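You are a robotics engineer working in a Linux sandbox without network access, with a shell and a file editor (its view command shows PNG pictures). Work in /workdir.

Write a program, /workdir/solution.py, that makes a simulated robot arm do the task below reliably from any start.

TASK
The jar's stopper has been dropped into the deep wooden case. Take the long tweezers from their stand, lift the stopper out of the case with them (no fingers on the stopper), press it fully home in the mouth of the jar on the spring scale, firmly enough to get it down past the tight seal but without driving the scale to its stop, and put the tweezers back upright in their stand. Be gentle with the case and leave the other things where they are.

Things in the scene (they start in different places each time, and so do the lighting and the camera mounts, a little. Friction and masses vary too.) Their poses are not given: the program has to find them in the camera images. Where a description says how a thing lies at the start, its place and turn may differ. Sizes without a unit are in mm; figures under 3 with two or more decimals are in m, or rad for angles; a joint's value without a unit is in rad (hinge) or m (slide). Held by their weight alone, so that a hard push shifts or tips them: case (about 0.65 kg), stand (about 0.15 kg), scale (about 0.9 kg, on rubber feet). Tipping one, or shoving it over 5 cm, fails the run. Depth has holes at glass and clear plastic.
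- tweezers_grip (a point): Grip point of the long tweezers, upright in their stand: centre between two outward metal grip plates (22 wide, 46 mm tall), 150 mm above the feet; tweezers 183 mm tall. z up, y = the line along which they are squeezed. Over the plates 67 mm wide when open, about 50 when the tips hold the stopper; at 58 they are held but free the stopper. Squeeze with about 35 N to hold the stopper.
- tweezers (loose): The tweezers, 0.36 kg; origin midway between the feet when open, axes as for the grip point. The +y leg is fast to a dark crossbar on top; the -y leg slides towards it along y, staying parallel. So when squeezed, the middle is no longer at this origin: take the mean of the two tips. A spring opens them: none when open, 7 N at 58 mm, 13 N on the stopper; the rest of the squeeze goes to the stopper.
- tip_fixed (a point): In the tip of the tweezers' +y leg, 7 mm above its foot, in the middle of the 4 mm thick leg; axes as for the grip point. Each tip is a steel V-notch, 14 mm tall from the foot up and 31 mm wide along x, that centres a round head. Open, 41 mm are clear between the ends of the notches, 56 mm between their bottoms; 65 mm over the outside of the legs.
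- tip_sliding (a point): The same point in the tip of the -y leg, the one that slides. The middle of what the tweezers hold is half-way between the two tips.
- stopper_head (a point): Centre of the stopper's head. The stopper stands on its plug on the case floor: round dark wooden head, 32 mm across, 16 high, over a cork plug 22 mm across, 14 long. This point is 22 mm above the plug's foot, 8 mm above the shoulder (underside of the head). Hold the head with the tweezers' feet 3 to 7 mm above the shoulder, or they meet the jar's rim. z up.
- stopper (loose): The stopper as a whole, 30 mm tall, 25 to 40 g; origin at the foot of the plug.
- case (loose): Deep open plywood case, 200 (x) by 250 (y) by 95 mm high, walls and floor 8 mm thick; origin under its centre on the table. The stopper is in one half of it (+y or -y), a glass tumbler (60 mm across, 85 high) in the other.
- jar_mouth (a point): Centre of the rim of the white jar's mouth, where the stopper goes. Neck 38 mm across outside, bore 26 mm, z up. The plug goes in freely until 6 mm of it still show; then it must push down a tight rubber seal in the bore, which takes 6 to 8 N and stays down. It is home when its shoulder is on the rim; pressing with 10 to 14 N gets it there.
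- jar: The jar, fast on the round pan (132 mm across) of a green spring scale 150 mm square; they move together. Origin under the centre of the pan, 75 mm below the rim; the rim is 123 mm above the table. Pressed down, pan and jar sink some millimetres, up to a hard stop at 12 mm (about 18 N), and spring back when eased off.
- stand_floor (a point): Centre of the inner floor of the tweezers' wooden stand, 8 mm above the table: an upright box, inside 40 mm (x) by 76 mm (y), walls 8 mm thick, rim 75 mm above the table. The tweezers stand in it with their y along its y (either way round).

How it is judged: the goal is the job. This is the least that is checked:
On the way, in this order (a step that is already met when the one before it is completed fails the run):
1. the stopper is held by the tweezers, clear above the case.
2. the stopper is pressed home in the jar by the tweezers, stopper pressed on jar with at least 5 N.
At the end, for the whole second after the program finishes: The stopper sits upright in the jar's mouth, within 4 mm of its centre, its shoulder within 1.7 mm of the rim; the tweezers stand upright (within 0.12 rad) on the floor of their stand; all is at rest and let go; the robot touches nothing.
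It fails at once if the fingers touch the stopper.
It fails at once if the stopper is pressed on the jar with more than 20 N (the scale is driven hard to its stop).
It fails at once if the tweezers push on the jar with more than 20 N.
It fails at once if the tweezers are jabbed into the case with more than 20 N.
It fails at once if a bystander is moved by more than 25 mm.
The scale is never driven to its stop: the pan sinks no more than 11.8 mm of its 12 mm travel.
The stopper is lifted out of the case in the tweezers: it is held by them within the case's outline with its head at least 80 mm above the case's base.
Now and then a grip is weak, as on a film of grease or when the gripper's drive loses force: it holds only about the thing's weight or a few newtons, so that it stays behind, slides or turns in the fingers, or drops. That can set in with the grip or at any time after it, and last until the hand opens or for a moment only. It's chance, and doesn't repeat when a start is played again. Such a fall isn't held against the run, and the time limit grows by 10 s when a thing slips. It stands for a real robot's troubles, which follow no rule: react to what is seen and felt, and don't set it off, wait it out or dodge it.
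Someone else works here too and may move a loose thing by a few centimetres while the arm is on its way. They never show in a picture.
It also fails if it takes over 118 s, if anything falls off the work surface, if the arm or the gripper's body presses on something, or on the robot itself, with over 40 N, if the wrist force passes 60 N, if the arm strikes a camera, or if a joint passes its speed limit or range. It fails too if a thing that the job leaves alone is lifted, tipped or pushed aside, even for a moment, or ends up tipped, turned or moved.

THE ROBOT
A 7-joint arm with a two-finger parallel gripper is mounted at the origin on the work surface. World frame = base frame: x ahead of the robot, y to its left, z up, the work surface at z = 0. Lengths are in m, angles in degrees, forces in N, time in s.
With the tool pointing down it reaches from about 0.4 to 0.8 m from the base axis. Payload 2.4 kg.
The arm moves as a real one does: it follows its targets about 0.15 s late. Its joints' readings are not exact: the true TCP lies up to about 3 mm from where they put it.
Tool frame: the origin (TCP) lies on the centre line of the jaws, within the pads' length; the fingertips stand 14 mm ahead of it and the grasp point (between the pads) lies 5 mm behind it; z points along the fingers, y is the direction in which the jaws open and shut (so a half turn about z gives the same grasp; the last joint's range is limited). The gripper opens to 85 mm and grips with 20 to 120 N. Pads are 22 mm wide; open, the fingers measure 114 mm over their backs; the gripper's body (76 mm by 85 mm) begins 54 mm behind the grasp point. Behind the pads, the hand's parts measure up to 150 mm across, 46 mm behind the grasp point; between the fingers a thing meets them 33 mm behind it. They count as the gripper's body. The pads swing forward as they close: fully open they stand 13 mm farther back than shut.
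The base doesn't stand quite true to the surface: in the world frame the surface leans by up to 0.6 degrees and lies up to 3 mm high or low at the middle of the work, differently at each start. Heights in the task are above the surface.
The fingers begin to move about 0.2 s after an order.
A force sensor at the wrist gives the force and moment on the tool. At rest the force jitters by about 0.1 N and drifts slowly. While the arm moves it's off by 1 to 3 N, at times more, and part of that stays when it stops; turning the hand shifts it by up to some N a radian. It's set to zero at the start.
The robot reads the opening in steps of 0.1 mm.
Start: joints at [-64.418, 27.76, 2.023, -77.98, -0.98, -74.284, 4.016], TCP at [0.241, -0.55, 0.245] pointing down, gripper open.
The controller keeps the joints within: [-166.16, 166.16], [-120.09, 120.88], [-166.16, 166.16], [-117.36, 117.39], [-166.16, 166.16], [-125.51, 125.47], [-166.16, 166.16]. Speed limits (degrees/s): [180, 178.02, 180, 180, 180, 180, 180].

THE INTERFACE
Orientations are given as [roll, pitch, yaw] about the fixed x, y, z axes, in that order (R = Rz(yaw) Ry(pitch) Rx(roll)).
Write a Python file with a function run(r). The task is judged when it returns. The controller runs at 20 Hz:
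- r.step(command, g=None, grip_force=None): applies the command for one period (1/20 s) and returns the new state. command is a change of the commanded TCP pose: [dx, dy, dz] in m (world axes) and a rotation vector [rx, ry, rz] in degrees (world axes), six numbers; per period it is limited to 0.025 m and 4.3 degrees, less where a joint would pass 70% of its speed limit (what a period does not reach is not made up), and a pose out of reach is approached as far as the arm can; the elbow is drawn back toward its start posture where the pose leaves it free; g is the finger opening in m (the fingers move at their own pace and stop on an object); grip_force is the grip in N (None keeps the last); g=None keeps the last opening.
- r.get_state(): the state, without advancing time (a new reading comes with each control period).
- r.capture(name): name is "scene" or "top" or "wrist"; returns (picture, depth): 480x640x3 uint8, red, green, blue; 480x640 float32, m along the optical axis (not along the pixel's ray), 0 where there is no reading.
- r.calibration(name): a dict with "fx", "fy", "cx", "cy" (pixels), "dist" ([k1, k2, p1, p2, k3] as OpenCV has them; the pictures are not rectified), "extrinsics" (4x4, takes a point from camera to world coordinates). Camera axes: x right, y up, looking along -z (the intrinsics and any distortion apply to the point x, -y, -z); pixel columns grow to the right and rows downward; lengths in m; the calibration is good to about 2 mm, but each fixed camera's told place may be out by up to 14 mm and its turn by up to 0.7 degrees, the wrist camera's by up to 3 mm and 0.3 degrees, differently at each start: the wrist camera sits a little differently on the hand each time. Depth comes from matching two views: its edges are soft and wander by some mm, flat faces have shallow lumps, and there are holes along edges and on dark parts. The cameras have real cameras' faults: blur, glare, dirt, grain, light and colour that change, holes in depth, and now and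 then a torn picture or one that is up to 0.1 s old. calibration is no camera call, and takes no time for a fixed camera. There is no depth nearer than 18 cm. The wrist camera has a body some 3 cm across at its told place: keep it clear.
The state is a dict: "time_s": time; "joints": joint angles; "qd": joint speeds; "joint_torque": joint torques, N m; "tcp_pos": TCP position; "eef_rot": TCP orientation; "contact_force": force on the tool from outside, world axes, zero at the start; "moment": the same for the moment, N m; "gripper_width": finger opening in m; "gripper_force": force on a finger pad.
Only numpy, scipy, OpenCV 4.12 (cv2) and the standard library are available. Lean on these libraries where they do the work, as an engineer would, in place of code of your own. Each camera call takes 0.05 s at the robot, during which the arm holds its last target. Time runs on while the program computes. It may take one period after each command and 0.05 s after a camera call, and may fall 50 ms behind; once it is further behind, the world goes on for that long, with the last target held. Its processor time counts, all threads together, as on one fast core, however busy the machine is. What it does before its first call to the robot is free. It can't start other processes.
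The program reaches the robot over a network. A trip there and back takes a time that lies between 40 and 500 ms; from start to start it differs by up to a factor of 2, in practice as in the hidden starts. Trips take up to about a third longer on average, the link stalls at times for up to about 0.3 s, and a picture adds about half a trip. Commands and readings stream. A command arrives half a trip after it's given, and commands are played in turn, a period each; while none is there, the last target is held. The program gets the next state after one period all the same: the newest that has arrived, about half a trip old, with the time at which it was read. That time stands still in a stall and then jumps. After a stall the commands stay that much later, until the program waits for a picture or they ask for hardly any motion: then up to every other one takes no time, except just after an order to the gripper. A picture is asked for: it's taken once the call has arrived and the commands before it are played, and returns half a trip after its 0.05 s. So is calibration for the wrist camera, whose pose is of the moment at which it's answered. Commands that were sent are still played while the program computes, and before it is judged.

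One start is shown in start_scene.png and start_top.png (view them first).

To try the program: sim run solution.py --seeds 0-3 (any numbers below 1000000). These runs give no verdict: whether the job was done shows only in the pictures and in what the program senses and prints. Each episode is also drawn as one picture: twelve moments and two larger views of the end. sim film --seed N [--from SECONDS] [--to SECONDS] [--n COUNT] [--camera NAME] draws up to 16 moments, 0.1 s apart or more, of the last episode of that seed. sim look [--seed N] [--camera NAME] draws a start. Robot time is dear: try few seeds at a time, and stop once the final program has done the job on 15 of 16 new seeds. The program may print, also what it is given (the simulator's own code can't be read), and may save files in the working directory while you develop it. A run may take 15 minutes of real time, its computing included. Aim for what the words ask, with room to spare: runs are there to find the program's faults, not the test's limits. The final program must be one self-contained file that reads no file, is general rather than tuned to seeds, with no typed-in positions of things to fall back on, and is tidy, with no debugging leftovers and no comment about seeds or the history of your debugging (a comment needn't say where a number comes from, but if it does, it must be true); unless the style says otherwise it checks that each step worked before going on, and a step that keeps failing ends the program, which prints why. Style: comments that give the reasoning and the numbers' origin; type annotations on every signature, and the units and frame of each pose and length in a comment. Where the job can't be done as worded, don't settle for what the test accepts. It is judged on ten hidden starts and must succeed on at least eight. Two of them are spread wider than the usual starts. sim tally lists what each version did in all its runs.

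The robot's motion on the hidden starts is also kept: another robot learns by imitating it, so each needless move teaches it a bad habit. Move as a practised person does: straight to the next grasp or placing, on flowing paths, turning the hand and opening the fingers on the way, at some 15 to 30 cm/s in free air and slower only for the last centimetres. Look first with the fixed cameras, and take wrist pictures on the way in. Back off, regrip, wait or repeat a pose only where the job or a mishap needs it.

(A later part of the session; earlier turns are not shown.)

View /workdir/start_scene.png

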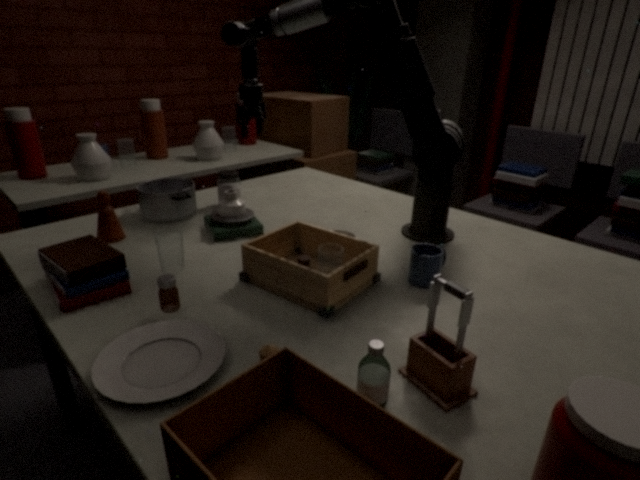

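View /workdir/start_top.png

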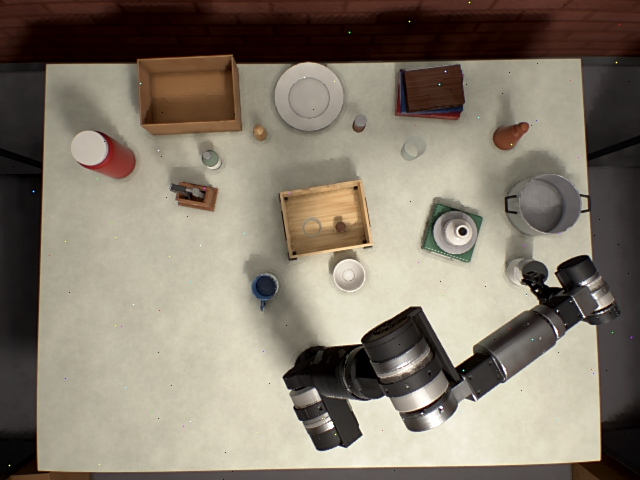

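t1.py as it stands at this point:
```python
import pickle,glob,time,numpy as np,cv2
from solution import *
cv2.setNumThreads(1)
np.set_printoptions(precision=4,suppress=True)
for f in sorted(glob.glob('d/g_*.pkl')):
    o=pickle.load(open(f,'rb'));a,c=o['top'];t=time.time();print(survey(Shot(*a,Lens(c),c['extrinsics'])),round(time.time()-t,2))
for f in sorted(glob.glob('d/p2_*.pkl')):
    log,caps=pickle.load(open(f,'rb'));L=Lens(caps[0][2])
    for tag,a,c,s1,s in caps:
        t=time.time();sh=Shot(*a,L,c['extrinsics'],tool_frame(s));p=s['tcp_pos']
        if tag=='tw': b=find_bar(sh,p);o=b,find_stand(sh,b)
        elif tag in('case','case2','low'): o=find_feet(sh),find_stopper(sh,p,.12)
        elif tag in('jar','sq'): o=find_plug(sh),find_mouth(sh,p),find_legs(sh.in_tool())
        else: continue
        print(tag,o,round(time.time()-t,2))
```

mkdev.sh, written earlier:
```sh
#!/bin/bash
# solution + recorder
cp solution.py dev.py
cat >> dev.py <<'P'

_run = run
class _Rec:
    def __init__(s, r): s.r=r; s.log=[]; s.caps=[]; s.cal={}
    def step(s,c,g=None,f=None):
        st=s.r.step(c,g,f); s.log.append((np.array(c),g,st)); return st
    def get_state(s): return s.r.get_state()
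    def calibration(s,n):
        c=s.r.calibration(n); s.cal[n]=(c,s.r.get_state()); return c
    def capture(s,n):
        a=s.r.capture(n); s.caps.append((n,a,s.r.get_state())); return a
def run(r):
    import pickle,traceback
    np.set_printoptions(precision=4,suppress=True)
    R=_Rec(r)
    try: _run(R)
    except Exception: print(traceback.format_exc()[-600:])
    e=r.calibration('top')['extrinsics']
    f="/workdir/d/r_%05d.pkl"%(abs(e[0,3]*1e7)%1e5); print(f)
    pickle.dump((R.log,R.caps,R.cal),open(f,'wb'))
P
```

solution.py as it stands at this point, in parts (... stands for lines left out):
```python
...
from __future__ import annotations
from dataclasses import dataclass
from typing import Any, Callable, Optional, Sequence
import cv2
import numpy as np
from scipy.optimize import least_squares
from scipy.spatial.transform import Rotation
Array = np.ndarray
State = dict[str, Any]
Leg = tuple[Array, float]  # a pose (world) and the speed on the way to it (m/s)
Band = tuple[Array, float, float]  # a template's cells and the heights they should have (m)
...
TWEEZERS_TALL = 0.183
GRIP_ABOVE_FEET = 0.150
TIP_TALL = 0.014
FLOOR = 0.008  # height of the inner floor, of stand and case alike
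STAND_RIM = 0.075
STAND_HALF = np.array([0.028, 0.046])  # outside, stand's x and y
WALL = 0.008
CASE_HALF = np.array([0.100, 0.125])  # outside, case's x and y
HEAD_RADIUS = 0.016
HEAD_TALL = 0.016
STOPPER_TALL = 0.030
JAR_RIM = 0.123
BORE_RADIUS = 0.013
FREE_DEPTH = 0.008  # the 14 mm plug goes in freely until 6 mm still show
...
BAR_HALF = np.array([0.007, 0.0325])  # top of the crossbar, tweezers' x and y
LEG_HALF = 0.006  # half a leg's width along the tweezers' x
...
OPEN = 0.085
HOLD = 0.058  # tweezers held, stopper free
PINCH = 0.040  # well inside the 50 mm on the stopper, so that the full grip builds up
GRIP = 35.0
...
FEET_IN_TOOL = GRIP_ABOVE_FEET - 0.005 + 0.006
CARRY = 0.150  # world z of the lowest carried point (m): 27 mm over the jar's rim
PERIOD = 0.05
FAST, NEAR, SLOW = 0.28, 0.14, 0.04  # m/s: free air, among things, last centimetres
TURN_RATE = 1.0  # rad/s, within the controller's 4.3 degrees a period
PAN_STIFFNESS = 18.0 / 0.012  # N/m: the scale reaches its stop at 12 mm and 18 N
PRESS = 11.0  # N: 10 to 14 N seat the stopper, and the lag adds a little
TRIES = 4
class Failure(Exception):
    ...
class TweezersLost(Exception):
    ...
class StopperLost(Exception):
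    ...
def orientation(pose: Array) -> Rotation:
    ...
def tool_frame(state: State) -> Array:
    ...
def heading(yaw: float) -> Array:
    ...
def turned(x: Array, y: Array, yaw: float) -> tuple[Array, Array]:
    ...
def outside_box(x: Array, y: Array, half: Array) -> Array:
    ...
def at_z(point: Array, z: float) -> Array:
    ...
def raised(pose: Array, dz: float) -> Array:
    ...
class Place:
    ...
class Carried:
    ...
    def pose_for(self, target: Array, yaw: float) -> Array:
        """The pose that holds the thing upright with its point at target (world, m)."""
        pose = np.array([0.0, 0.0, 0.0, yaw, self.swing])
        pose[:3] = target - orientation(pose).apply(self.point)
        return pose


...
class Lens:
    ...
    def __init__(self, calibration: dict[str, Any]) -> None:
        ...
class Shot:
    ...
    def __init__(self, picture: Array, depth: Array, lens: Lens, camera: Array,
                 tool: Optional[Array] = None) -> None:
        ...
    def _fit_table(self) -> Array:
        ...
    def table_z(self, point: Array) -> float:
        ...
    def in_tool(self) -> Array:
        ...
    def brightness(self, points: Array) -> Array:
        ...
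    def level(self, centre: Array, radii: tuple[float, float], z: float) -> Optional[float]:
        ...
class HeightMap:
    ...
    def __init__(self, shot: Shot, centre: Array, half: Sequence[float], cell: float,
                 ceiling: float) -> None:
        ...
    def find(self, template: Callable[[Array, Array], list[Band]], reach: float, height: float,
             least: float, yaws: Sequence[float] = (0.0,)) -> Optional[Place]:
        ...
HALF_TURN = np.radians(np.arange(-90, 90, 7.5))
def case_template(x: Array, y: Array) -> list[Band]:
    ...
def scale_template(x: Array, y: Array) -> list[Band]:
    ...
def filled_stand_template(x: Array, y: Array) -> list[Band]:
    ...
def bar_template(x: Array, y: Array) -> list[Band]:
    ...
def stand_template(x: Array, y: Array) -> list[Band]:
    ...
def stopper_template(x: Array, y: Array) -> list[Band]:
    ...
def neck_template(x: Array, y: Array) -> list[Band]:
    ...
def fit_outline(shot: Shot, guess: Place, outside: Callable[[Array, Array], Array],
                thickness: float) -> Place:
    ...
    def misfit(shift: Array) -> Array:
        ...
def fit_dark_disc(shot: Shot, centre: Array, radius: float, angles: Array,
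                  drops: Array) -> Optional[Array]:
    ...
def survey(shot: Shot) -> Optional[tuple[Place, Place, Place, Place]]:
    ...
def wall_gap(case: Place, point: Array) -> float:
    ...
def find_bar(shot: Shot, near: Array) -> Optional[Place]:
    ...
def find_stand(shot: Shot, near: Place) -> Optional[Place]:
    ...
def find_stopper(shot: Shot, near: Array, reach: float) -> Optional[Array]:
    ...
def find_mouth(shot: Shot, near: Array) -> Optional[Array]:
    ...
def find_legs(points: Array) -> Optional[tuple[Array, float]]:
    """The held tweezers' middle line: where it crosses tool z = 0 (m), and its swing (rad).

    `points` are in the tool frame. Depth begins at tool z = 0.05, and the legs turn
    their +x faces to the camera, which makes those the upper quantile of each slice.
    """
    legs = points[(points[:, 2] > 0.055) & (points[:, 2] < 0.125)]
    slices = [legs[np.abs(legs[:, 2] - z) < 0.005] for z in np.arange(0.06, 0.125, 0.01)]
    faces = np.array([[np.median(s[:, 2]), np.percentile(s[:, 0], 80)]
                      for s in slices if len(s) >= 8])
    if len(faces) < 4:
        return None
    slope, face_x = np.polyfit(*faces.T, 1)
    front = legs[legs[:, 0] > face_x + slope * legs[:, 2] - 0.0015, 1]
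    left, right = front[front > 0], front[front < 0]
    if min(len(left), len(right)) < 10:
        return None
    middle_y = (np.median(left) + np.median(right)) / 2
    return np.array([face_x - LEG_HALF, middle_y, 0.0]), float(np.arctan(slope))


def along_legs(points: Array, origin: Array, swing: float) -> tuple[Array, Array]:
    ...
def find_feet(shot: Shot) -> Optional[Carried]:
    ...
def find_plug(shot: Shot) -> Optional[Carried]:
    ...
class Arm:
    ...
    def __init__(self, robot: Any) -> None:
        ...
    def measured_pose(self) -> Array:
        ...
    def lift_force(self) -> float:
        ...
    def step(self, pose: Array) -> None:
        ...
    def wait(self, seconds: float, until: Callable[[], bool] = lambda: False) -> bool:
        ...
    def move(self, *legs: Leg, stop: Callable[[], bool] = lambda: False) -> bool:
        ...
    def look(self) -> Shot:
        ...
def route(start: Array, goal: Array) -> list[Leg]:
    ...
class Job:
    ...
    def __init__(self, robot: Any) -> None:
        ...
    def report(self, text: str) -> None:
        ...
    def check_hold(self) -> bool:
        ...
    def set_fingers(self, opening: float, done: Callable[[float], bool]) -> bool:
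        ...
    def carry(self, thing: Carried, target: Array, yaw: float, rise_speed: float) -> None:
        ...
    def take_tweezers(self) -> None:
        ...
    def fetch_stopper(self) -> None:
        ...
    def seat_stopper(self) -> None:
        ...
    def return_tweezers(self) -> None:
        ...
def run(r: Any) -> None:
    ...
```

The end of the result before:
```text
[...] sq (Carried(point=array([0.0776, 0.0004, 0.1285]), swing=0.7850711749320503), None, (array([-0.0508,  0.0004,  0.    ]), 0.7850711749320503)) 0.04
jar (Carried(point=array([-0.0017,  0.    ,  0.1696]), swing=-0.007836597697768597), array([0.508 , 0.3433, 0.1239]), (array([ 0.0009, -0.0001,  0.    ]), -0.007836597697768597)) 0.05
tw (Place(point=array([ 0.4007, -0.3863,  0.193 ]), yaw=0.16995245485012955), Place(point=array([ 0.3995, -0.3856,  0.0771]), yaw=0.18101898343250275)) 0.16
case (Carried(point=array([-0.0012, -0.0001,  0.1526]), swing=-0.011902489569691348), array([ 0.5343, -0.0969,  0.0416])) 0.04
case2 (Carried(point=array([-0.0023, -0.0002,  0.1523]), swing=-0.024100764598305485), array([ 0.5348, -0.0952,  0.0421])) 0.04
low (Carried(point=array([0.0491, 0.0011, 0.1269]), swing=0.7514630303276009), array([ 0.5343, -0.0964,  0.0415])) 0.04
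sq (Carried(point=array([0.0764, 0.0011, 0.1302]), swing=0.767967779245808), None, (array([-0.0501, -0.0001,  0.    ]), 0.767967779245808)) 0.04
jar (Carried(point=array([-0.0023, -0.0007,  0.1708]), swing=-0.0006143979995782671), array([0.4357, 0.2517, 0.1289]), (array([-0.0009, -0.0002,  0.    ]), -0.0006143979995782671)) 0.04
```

```bash
cd /workdir; python3 - <<'E'
s=open('solution.py').read()
s=s.replace('''    legs = points[(points[:, 2] > 0.055) & (points[:, 2] < 0.125)]
''','''    legs = points[(points[:, 2] > 0.055) & (points[:, 2] < 0.125)
                  & (np.abs(np.abs(points[:, 1]) - 0.024) < 0.008)]
    # A wall may be in view too. Only the legs line up with the fingers: vote for that line.
    slopes, crossings = np.linspace(-0.45, 0.45, 46), np.linspace(-0.008, 0.02, 15)
    votes = np.array([np.histogram(legs[:, 0] - s * legs[:, 2], crossings)[0] for s in slopes])
    i, j = np.unravel_index(votes.argmax(), votes.shape)
    legs = legs[np.abs(legs[:, 0] - slopes[i] * legs[:, 2] - crossings[j]) < 0.008]
''')
s=s.replace('''        pose = np.array([0.0, 0.0, 0.0, yaw, self.swing])
''','''        # Up to 0.04 rad the swing is the noise of its measurement.
        pose = np.array([0.0, 0.0, 0.0, yaw, self.swing if abs(self.swing) > 0.04 else 0.0])
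''')
open('solution.py','w').write(s)
E
python3 t1.py | grep -E "^(low|sq|jar|case2)"; python3 -c "
from solution import *
p=np.array([0,0,0,.3,.2]);print(orientation(p).apply(Rotation.from_euler('y',.2).as_matrix()[:,2]))"
./mkdev.sh; sim run dev.py --seeds 0-3
```

```text
case2 (Carried(point=array([-0.0021,  0.0006,  0.1524]), swing=-0.0060497235518673295), array([0.5027, 0.0285, 0.0367])) 0.05
low (Carried(point=array([-0.0022,  0.0005,  0.1524]), swing=-0.006805505730536487), array([0.5041, 0.0268, 0.0365])) 0.05
sq (Carried(point=array([-0.0001, -0.    ,  0.1708]), swing=-0.0007337110105063279), None, (array([-0.0015,  0.0005,  0.    ]), -0.0007337110105063279)) 0.04
jar (Carried(point=array([-0.0035,  0.0012,  0.1708]), swing=-0.010098472864368378), array([ 0.4702, -0.292 ,  0.1188]), (array([-0.0006,  0.0004,  0.    ]), -0.010098472864368378)) 0.04
case2 (Carried(point=array([ 0.0002, -0.0001,  0.1518]), swing=-0.005172850206057632), array([ 0.5152, -0.0937,  0.0361])) 0.05
low (Carried(point=array([-0.0012, -0.0003,  0.1515]), swing=-0.02266314846629309), array([ 0.5145, -0.0935,  0.0358])) 0.05
sq (Carried(point=array([-0.0015,  0.0005,  0.1695]), swing=-0.02254299242711339), None, (array([ 0.0023, -0.0002,  0.    ]), -0.02254299242711339)) 0.04
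jar (Carried(point=array([-0.0017,  0.0001,  0.1696]), swing=-0.006891917623756918), array([0.508 , 0.3433, 0.1239]), (array([ 0.0009, -0.0001,  0.    ]), -0.006891917623756918)) 0.04
case2 (Carried(point=array([-0.0023, -0.0002,  0.1523]), swing=-0.02489413947240017), array([ 0.5348, -0.0952,  0.0421])) 0.04
low (Carried(point=array([-0.0014, -0.0002,  0.1523]), swing=-0.014218110670518517), array([ 0.5343, -0.0964,  0.0415])) 0.04
sq (Carried(point=array([-0.0022, -0.0005,  0.1709]), swing=-0.007112273862669125), None, (array([-0.0003, -0.0003,  0.    ]), -0.007112273862669125)) 0.04
jar (Carried(point=array([-0.0023, -0.0006,  0.1708]), swing=-0.000311248780767906), array([0.4357, 0.2517, 0.1289]), (array([-0.001 , -0.0002,  0.    ]), -0.000311248780767906)) 0.05
[ 6.65427016e-17 -1.03598137e-16 -1.00000000e+00]
seed 0: ran (33.72 s, 0.62 s of it while the program computed)
  peaks (forces smoothed over 0.04 s; joint_speed as a share of its limit): {'wrist_N': 13.58, 'joint_speed': 0.22}
  printed:
      3.5 s  bar Place(point=array([ 0.4004, -0.3864,  0.1932]), yaw=0.1732912355498239) moved [ 0.    -0.001 -0.007]
      8.6 s  feet Carried(point=array([-0.0008, -0.0003,  0.1528]), swing=-0.014024919935675995) head [ 0.5337 -0.0971  0.0418] moved [-0.002 -0.002 -0.007]
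     10.6 s  feet Carried(point=array([-0.0011, -0.0005,  0.153 ]), swing=-0.01656655326631815) head [ 0.5341 -0.0962  0.0415] moved [ 0.0003  0.0009 -0.0003]
     12.2 s  pinched 0.047951999999999995
     15.3 s  plug Carried(point=array([-0.0021, -0.0008,  0.1732]), swing=-0.007241066030284074) mouth [0.4362 0.2507 0.1287] rim height 0.1217
     20.8 s  pressed 11.1 at depth 0.0237
     23.2 s  proud 0.0007
     27.3 s  feet Carried(point=array([-0.0004, -0.0004,  0.1531]), swing=-0.008318228267308287) stand Place(point=array([ 0.4002, -0.386 ,  0.0775]), yaw=0.1939440758947396) moved [-0.0002  0.0004 -0.1158]
     32.2 s  bar Place(point=array([ 0.4014, -0.3891,  0.1937]), yaw=0.18285242479776054)
    /workdir/d/r_45428.pkl
seed 1: ran (30.27 s, 0.62 s of it while the program computed)
  peaks (forces smoothed over 0.04 s; joint_speed as a share of its limit): {'wrist_N': 10.58, 'joint_speed': 0.21}
  printed:
      3.3 s  bar Place(point=array([ 0.4063, -0.3318,  0.193 ]), yaw=-0.09742795249425909) moved [ 0.006 -0.017  0.003]
      7.9 s  feet Carried(point=array([-0.0028, -0.0027,  0.1527]), swing=-0.03512153890518255) head [ 0.5463 -0.1124  0.0394] moved [ 0.008 -0.022  0.001]
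      9.7 s  feet Carried(point=array([-0.0016, -0.0026,  0.1529]), swing=-0.01645535924336489) head [ 0.5474 -0.1124  0.0389] moved [ 0.001  -0.0001 -0.0005]
     11.2 s  pinched 0.047951999999999995
     14.8 s  plug Carried(point=array([-0.0033, -0.0022,  0.174 ]), swing=-0.02098454225948626) mouth [0.5066 0.3975 0.1248] rim height 0.1226
     19.0 s  pressed 11.1 at depth 0.0217
     20.7 s  proud -0.0002
     24.7 s  feet Carried(point=array([-0.0016, -0.0025,  0.1531]), swing=-0.01816376108992872) stand Place(point=array([ 0.4054, -0.3325,  0.0766]), yaw=-0.05222203195491048) moved [-0.0009 -0.0007 -0.1164]
     28.8 s  bar Place(point=array([ 0.4082, -0.3332,  0.1931]), yaw=-0.06602941891424277)
    /workdir/d/r_60174.pkl
seed 2: ran (30.63 s, 0.8 s of it while the program computed)
  peaks (forces smoothed over 0.04 s; joint_speed as a share of its limit): {'wrist_N': 14.48, 'joint_speed': 0.23}
  printed:
      2.9 s  bar Place(point=array([ 0.3482, -0.3238,  0.187 ]), yaw=-0.36756265802647486) moved [-0.012  0.001 -0.005]
      7.8 s  feet Carried(point=array([-0.0006,  0.0001,  0.1522]), swing=-0.013061251505117683) head [ 0.5138 -0.0943  0.0361] moved [-0.011 -0.003 -0.006]
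      9.6 s  feet Carried(point=array([-0.0001,  0.0001,  0.1518]), swing=-0.007757521406602412) head [ 0.5141 -0.0937  0.036 ] moved [ 0.0003  0.0006 -0.0001]
     11.2 s  pinched 0.047951999999999995
     14.6 s  plug Carried(point=array([-0.0016,  0.0004,  0.1718]), swing=-0.011203482355327482) mouth [0.5087 0.3423 0.1244] rim height 0.1231
     18.8 s  pressed 11.2 at depth 0.0241
     20.9 s  proud 0.0004
     24.8 s  feet Carried(point=array([-0.0002,  0.0001,  0.1523]), swing=-0.007314670880735883) stand Place(point=array([ 0.3488, -0.3238,  0.0701]), yaw=-0.36084701068953884) moved [ 0.0006  0.0001 -0.1169]
     29.1 s  bar Place(point=array([ 0.3493, -0.3259,  0.1876]), yaw=-0.35610248846964426)
    /workdir/d/r_59457.pkl
seed 3: ran (24.82 s, 0.47 s of it while the program computed)
  peaks (forces smoothed over 0.04 s; joint_speed as a share of its limit): {'wrist_N': 11.98, 'joint_speed': 0.28}; upsets: ['scale was moved 25 mm at 17.4 s']
  printed:
      3.9 s  bar Place(point=array([ 0.6025, -0.3331,  0.1918]), yaw=-0.2943403980099592) moved [-0.003  0.002 -0.005]
      8.8 s  feet Carried(point=array([ 0.001 , -0.0007,  0.1533]), swing=0.00013290311048655886) head [ 0.4344 -0.1658  0.0375] moved [ 0.004  0.009 -0.005]
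     10.7 s  feet Carried(point=array([ 0.0011, -0.0007,  0.1532]), swing=0.004151328060732899) head [ 0.4351 -0.1674  0.0379] moved [ 0.0007 -0.0016  0.0004]
     12.3 s  pinched 0.047951999999999995
     16.1 s  plug Carried(point=array([ 0.0002, -0.001 ,  0.1739]), swing=0.00667501341029939) mouth [0.4915 0.332  0.1253] rim height 0.1222
     21.1 s  pressed 11.1 at depth 0.0242
    Traceback (most recent call last):
      File "/workdir/dev.py", line 702, in run
        try: _run(R)
             ~~~~^^^
      File "/workdir/dev.py", line 685, in run
        job.seat_stopper()
        ~~~~~~~~~~~~~~~~^^
      File "/workdir/dev.py", line 663, in seat_stopper
        self.report(f"proud {top - mouth[2] - HEAD_TALL:.4f}")
                             ~~~~^~~~~~~~~~
    TypeError: unsupported operand type(s) for -: 'NoneType' and 'float'
    
    /workdir/d/r_19508.pkl
seed 0 drawn, picture: /workdir/pics/film_19_0.png
seed 1 drawn, picture: /workdir/pics/film_19_1.png
seed 2 drawn, picture: /workdir/pics/film_19_2.png
seed 3 drawn, picture: /workdir/pics/film_19_3.png
4 run
```

```bash
cd /workdir; cat > tr.py <<'E'
import pickle,sys,numpy as np
np.set_printoptions(precision=1,suppress=True,linewidth=200,floatmode='fixed')
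log,caps,cal=pickle.load(open('d/r_%s.pkl'%sys.argv[1],'rb'));a,b=map(float,sys.argv[2:4]);k=int(sys.argv[4]) if len(sys.argv)>4 else 1
p=cal['wrist'][1]['tcp_pos'].copy()
print('caps',[round(c[2]['time_s'],2) for c in caps])
for i,(c,g,s) in enumerate(log):
    p+=c[:3]
    if a<s['time_s']<b and i%k==0: print('%.2f'%s['time_s'],g,p*1e3,s['tcp_pos']*1e3,s['contact_force'],'%.1f %.1f'%(s['gripper_width']*1e3,s['gripper_force']))
E
python3 tr.py 19508 15.8 22.5 2; python3 tr.py 59457 14.5 21 2
```

View /workdir/pics/film_19_3.png

```text
caps [0.84, 3.88, 8.77, 10.68, 16.06, 23.3]
16.17 0.04 [455.6 329.8 323.1] [455.5 328.8 323.9] [-0.6 -0.1 -4.1] 47.8 36.6
16.24 0.04 [457.8 329.9 322.3] [455.4 329.0 323.7] [-0.5 -0.1 -4.0] 47.8 36.6
16.36 0.04 [462.8 330.0 320.6] [455.4 329.2 323.6] [-0.6 -0.2 -3.9] 47.8 36.6
16.47 0.04 [469.5 330.3 318.4] [455.3 329.3 323.6] [-0.7 -0.0 -3.9] 47.8 36.6
16.55 0.04 [476.7 330.5 316.0] [455.4 329.3 323.6] [-0.7 -0.2 -4.0] 47.8 36.6
16.64 0.04 [483.4 330.8 313.5] [456.0 329.3 323.4] [-1.2  0.0 -3.7] 47.8 36.6
16.77 0.04 [488.4 331.0 310.7] [458.5 329.4 322.6] [-1.2 -0.1 -4.0] 47.8 36.6
16.85 0.04 [490.6 331.0 307.5] [462.0 329.7 321.5] [-0.9  0.2 -4.5] 47.8 36.6
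16.97 0.04 [490.9 331.1 304.5] [469.0 330.3 318.8] [-0.6  0.4 -3.7] 47.8 36.6
17.06 0.04 [490.9 331.1 302.7] [474.3 331.0 316.6] [-0.6  0.5 -3.8] 47.8 36.6
17.12 0.04 [490.9 331.1 302.2] [477.9 331.4 315.2] [-0.3  0.3 -3.8] 47.8 36.6
17.27 0.04 [490.9 331.1 302.1] [486.2 331.2 311.3] [-0.2 -0.1 -4.7] 47.8 36.6
17.37 0.04 [490.9 331.1 300.9] [489.9 330.2 308.2] [-0.3 -0.2 -4.2] 47.8 36.6
17.43 0.04 [490.9 331.1 298.9] [491.4 329.7 306.6] [-0.8 -0.0 -4.4] 47.8 36.6
17.57 0.04 [490.9 331.1 296.9] [492.1 330.1 304.7] [-0.6  0.3 -4.3] 47.8 36.6
17.67 0.04 [490.9 331.1 295.0] [491.5 330.4 303.5] [-0.4 -0.1 -4.2] 47.8 36.6
17.77 0.04 [490.9 331.1 294.4] [491.3 330.5 302.9] [-0.3  0.2 -4.0] 47.8 36.6
17.87 0.04 [490.9 331.1 293.8] [491.3 330.8 302.0] [-0.7  0.5 -4.0] 47.8 36.6
17.94 0.04 [490.9 331.1 292.2] [491.2 330.8 300.5] [-0.5  0.2 -4.0] 47.8 36.6
18.07 0.04 [490.9 331.1 290.7] [491.1 330.7 297.9] [-0.7 -0.2 -2.6] 47.8 36.7
18.14 0.04 [490.9 331.1 289.7] [491.2 330.7 296.7] [-0.4 -0.5 -1.3] 47.8 36.8
18.27 0.04 [490.9 331.1 289.4] [491.2 330.7 295.4] [-0.3 -0.2  0.0] 47.8 36.9
18.32 0.04 [490.9 331.1 289.2] [491.2 330.7 295.1] [-0.3 -0.3  0.7] 47.8 36.9
18.44 0.04 [490.9 331.1 289.0] [491.3 330.7 293.9] [-0.6 -0.3  1.8] 47.8 37.3
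18.57 0.04 [490.9 331.1 288.2] [491.5 330.6 292.0] [ 0.1 -0.7  3.1] 47.8 38.1
18.66 0.04 [490.9 331.1 287.4] [491.5 330.5 291.0] [ 0.2 -0.4  3.7] 47.8 38.4
18.74 0.04 [490.9 331.1 287.1] [491.5 330.5 290.5] [ 0.2 -0.6  4.2] 47.8 38.4
18.82 0.04 [490.9 331.1 286.1] [491.5 330.2 289.7] [ 1.2 -0.9 -4.3] 47.8 37.6
18.96 0.04 [490.9 331.1 284.1] [491.1 329.8 288.3] [ 1.6 -1.7 -3.6] 47.8 37.8
19.05 0.04 [490.9 331.1 282.1] [491.1 329.8 288.0] [ 1.3 -2.2 -3.3] 47.8 37.8
19.13 0.04 [490.9 331.1 280.1] [491.1 329.9 287.8] [ 1.3 -2.4 -3.2] 47.8 37.8
19.23 0.04 [490.9 331.1 279.2] [491.2 330.1 287.5] [ 1.2 -2.9 -3.2] 47.8 37.8
19.35 0.04 [490.9 331.1 279.2] [491.3 330.4 286.9] [ 1.4 -3.0 -2.6] 47.8 37.9
19.46 0.04 [490.9 331.1 278.0] [491.5 330.6 285.2] [ 2.0 -2.6 -2.8] 47.8 37.9
19.57 0.04 [490.9 331.1 276.1] [491.4 330.7 283.0] [ 2.4 -2.4 -1.7] 47.8 37.9
19.67 0.04 [490.9 331.1 275.6] [491.4 330.7 281.4] [ 2.3 -2.7  0.5] 47.8 38.0
19.75 0.04 [490.9 331.1 275.5] [491.4 330.7 280.6] [ 2.3 -2.7  1.7] 47.8 38.1
19.86 0.04 [490.9 331.1 275.5] [491.4 330.7 280.2] [ 2.2 -2.6  2.3] 47.8 38.1
19.96 0.04 [490.9 331.1 275.5] [491.4 330.7 279.3] [ 1.9 -2.9  3.8] 47.8 38.2
20.07 0.04 [490.9 331.1 275.5] [491.4 330.6 277.7] [ 2.4 -2.8  4.8] 47.8 38.9
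20.15 0.04 [490.9 331.1 274.2] [491.4 330.6 276.9] [ 2.3 -3.1  5.2] 47.8 39.2
20.27 0.04 [490.9 331.1 274.1] [491.4 330.6 276.5] [ 2.2 -3.2  5.8] 47.8 39.3
20.37 0.04 [490.9 331.1 274.1] [491.4 330.6 276.4] [ 2.3 -3.0  6.1] 47.8 39.3
20.44 0.04 [490.9 331.1 274.1] [491.4 330.5 276.3] [ 2.4 -2.8  6.2] 47.8 39.3
20.57 0.04 [490.9 331.1 274.1] [491.4 330.5 276.1] [ 2.5 -3.0  6.6] 47.8 39.4
20.65 0.04 [490.9 331.1 273.9] [491.5 330.5 275.8] [ 2.2 -3.2  6.2] 47.8 39.7
20.77 0.04 [490.9 331.1 273.6] [491.6 330.5 275.4] [ 1.9 -3.3  6.4] 47.8 40.0
20.87 0.04 [490.9 331.1 273.4] [491.5 330.5 275.2] [ 2.3 -3.2  6.6] 47.8 40.1
20.97 0.04 [490.9 331.1 273.4] [491.5 330.5 275.1] [ 2.5 -3.0  6.6] 47.8 40.1
21.07 0.04 [490.9 331.1 273.2] [491.5 330.5 275.0] [ 2.6 -3.0  6.6] 47.8 40.1
21.13 0.04 [490.9 331.1 273.2] [491.5 330.5 274.9] [ 2.6 -2.9  7.0] 47.8 40.1
21.27 0.04 [490.9 331.1 273.4] [491.5 330.5 274.7] [ 2.5 -3.0  7.0] 47.8 40.3
21.33 0.04 [490.9 331.1 274.6] [491.5 330.5 274.5] [ 2.5 -3.2  6.7] 47.8 40.7
21.47 0.04 [490.9 331.1 277.2] [491.5 330.5 274.3] [ 2.7 -2.9  7.0] 47.8 40.7
21.53 0.04 [490.9 331.1 280.6] [491.5 330.5 274.2] [ 2.7 -3.1  7.1] 47.8 40.7
21.67 0.04 [490.9 331.1 283.2] [491.4 330.4 274.1] [ 2.8 -2.8  7.4] 47.8 40.7
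21.77 0.04 [490.9 331.1 284.4] [491.4 330.4 274.0] [ 3.1 -2.7  7.5] 47.8 40.7
21.85 0.04 [490.9 331.1 284.6] [491.4 330.4 274.3] [ 3.1 -3.0  6.9] 47.8 40.7
21.93 0.058 [490.9 331.1 284.6] [491.4 330.5 275.3] [ 2.9 -2.7  5.6] 47.8 40.6
22.07 0.058 [490.9 331.1 284.6] [491.0 330.8 277.9] [ 3.0 -1.7  1.0] 47.8 40.3
22.14 0.058 [490.9 331.1 284.6] [490.8 331.0 279.8] [ 2.9 -2.1 -1.4] 47.8 40.1
22.22 0.058 [490.9 331.1 284.6] [490.7 331.0 281.4] [ 2.8 -1.7 -3.3] 47.8 39.8
22.33 0.058 [490.9 331.1 284.6] [490.3 330.9 282.9] [ 1.7 -1.3 -4.6] 47.8 39.5
22.43 0.058 [490.9 331.1 284.6] [490.2 330.7 283.5] [ 1.4 -1.7 -4.8] 47.8 39.5
caps [0.59, 2.9, 7.77, 9.55, 14.62, 20.94, 24.84, 29.11]
14.71 0.04 [482.8 362.4 321.7] [482.8 361.8 322.3] [ 0.3  0.8 -3.8] 48.0 36.7
14.81 0.04 [484.5 361.2 320.8] [482.7 362.1 322.1] [ 0.1  0.7 -3.9] 48.0 36.7
14.91 0.04 [488.4 358.3 319.0] [482.6 362.3 322.0] [ 0.0  0.6 -3.8] 48.0 36.7
15.02 0.04 [493.7 354.4 316.4] [482.6 362.4 321.9] [-0.1  0.7 -3.8] 48.0 36.7
15.12 0.04 [499.2 350.3 313.7] [483.2 361.8 321.6] [-0.5  0.9 -3.5] 48.0 36.7
15.22 0.04 [504.5 346.5 310.9] [485.0 360.2 320.5] [-0.0  0.7 -3.9] 48.0 36.7
15.32 0.04 [508.4 343.6 307.9] [488.4 358.5 318.6] [-0.6  1.1 -3.2] 48.0 36.7
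15.39 0.04 [510.1 342.3 304.6] [492.1 355.8 316.7] [-0.3  0.6 -3.3] 48.0 36.7
15.52 0.04 [510.4 342.1 301.6] [499.1 350.4 313.3] [-0.1  0.5 -3.6] 48.0 36.7
15.61 0.04 [510.4 342.1 299.8] [503.6 347.1 311.0] [ 0.0  0.4 -3.4] 48.0 36.7
15.72 0.04 [510.4 342.1 299.2] [507.8 344.0 307.9] [ 0.5  0.3 -3.9] 48.0 36.7
15.82 0.04 [510.4 342.1 298.2] [510.4 342.9 305.6] [ 0.0  1.2 -3.4] 48.0 36.7
15.91 0.04 [510.4 342.1 296.2] [511.3 341.8 303.0] [ 0.3  1.0 -3.6] 48.0 36.7
16.02 0.04 [510.4 342.1 294.2] [511.0 341.3 300.6] [ 0.1  0.2 -3.4] 48.0 36.7
16.11 0.04 [510.4 342.1 292.2] [510.8 341.6 299.8] [-0.3  0.6 -3.4] 48.0 36.7
16.21 0.04 [510.4 342.1 290.4] [510.7 342.0 298.7] [ 0.3  0.6 -3.5] 48.0 36.7
16.32 0.04 [510.4 342.1 288.7] [510.5 342.1 296.6] [ 0.2  0.6 -3.6] 48.0 36.7
16.41 0.04 [510.4 342.1 287.1] [510.3 342.1 294.6] [ 0.3  0.5 -3.8] 48.0 36.7
16.50 0.04 [510.4 342.1 285.1] [510.3 342.1 292.7] [ 0.3  0.5 -3.8] 48.0 36.7
16.62 0.04 [510.4 342.1 283.1] [510.2 342.2 290.6] [-0.5  0.9 -3.8] 48.0 36.7
16.72 0.04 [510.4 342.1 281.1] [510.2 342.2 288.9] [-0.4  0.5 -3.6] 48.0 36.7
16.79 0.04 [510.4 342.1 279.4] [510.2 342.2 287.6] [-0.6  0.4 -2.5] 48.0 36.7
16.79 0.04 [510.4 342.1 279.3] [510.2 342.2 287.6] [-0.6  0.4 -2.5] 48.0 36.7
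17.02 0.04 [510.4 342.1 279.3] [510.4 342.1 284.0] [-0.9  0.3  2.4] 48.0 37.1
17.12 0.04 [510.4 342.1 278.6] [510.4 342.1 282.4] [-1.1  0.8  2.8] 48.0 37.1
17.22 0.04 [510.4 342.1 277.4] [510.4 342.2 281.2] [-1.4  0.5  3.1] 48.0 37.1
17.31 0.04 [510.4 342.1 276.0] [510.4 342.2 280.1] [-1.1  0.6  3.3] 48.0 37.1
17.40 0.04 [510.4 342.1 275.4] [510.4 342.2 279.7] [-1.2  0.7  3.3] 48.0 37.1
17.51 0.04 [510.4 342.1 275.0] [510.4 342.2 279.4] [-1.1  0.5  3.3] 48.0 37.1
17.58 0.04 [510.4 342.1 274.9] [510.4 342.2 278.9] [-1.1  0.4  3.8] 48.0 37.1
17.71 0.04 [510.4 342.1 273.9] [510.4 342.2 277.4] [-1.0  0.3  4.0] 48.0 37.1
17.82 0.04 [510.4 342.1 273.1] [510.4 342.2 276.3] [-1.1  0.7  5.4] 48.0 37.2
17.92 0.04 [510.4 342.1 273.1] [510.4 342.2 275.9] [-1.5  0.5  6.2] 48.0 37.2
18.02 0.04 [510.4 342.1 273.1] [510.4 342.2 275.6] [-1.5  0.5  6.7] 48.0 37.3
18.12 0.04 [510.4 342.1 273.1] [510.4 342.2 275.3] [-1.5  0.5  7.2] 48.0 37.3
18.20 0.04 [510.4 342.1 272.2] [510.4 342.2 274.6] [-1.4  0.5  5.8] 48.0 39.1
18.32 0.04 [510.4 342.1 271.3] [510.4 342.2 273.6] [-1.0  0.9  6.0] 48.0 39.2
18.41 0.04 [510.4 342.1 271.0] [510.4 342.2 273.5] [-1.0  1.1  6.4] 48.0 39.2
18.49 0.04 [510.4 342.1 271.0] [510.3 342.2 273.4] [-1.1  1.1  6.4] 48.0 39.2
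18.61 0.04 [510.4 342.1 271.0] [510.3 342.2 273.3] [-1.2  1.0  6.6] 48.0 39.2
18.71 0.04 [510.4 342.1 271.0] [510.4 342.2 272.9] [-1.6  0.7  7.4] 48.0 39.3
18.81 0.04 [510.4 342.1 271.0] [510.4 342.2 272.1] [-1.4  0.9  6.1] 48.0 39.2
18.91 0.04 [510.4 342.1 271.2] [510.5 342.2 271.5] [-0.8  0.8  5.4] 48.0 39.3
18.97 0.04 [510.4 342.1 272.3] [510.5 342.2 271.3] [-0.9  1.1  5.7] 48.0 39.3
18.97 0.04 [510.4 342.1 274.8] [510.5 342.2 271.3] [-0.9  1.1  5.7] 48.0 39.3
19.22 0.04 [510.4 342.1 278.0] [510.4 342.2 271.1] [-0.7  1.2  5.9] 48.0 39.3
19.32 0.04 [510.4 342.1 280.4] [510.4 342.1 271.1] [-0.4  1.4  6.2] 48.0 39.4
19.42 0.04 [510.4 342.1 281.5] [510.3 342.1 271.0] [-0.4  1.5  6.1] 48.0 39.4
19.51 0.04 [510.4 342.1 281.7] [510.3 342.1 271.2] [-0.5  1.1  5.6] 48.0 39.4
19.61 0.058 [510.4 342.1 281.7] [510.3 342.2 272.4] [-0.3  1.2  3.9] 48.0 39.2
19.70 0.058 [510.4 342.1 281.7] [510.3 342.2 274.3] [0.1 1.5 1.2] 48.0 39.1
19.80 0.058 [510.4 342.1 281.7] [510.2 342.1 276.7] [ 0.2  1.3 -1.6] 48.0 38.8
19.90 0.058 [510.4 342.1 281.7] [510.0 341.9 278.6] [-0.3  1.4 -4.1] 48.0 38.6
20.00 0.058 [510.4 342.1 281.7] [509.9 341.9 279.8] [-0.2  1.0 -4.2] 48.0 38.6
20.11 0.058 [510.4 342.1 281.7] [510.0 341.9 280.7] [-0.3  1.1 -4.3] 48.0 38.6
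20.21 0.058 [510.4 342.1 281.7] [510.3 341.8 281.2] [-0.0  0.8 -3.6] 57.7 7.1
20.32 0.058 [510.4 342.1 281.7] [510.4 341.8 281.6] [-0.0  0.5 -3.7] 58.0 6.9
20.98 0.058 [510.4 342.1 281.8] [510.3 342.0 282.1] [ 0.0  0.5 -4.0] 58.0 6.9
```

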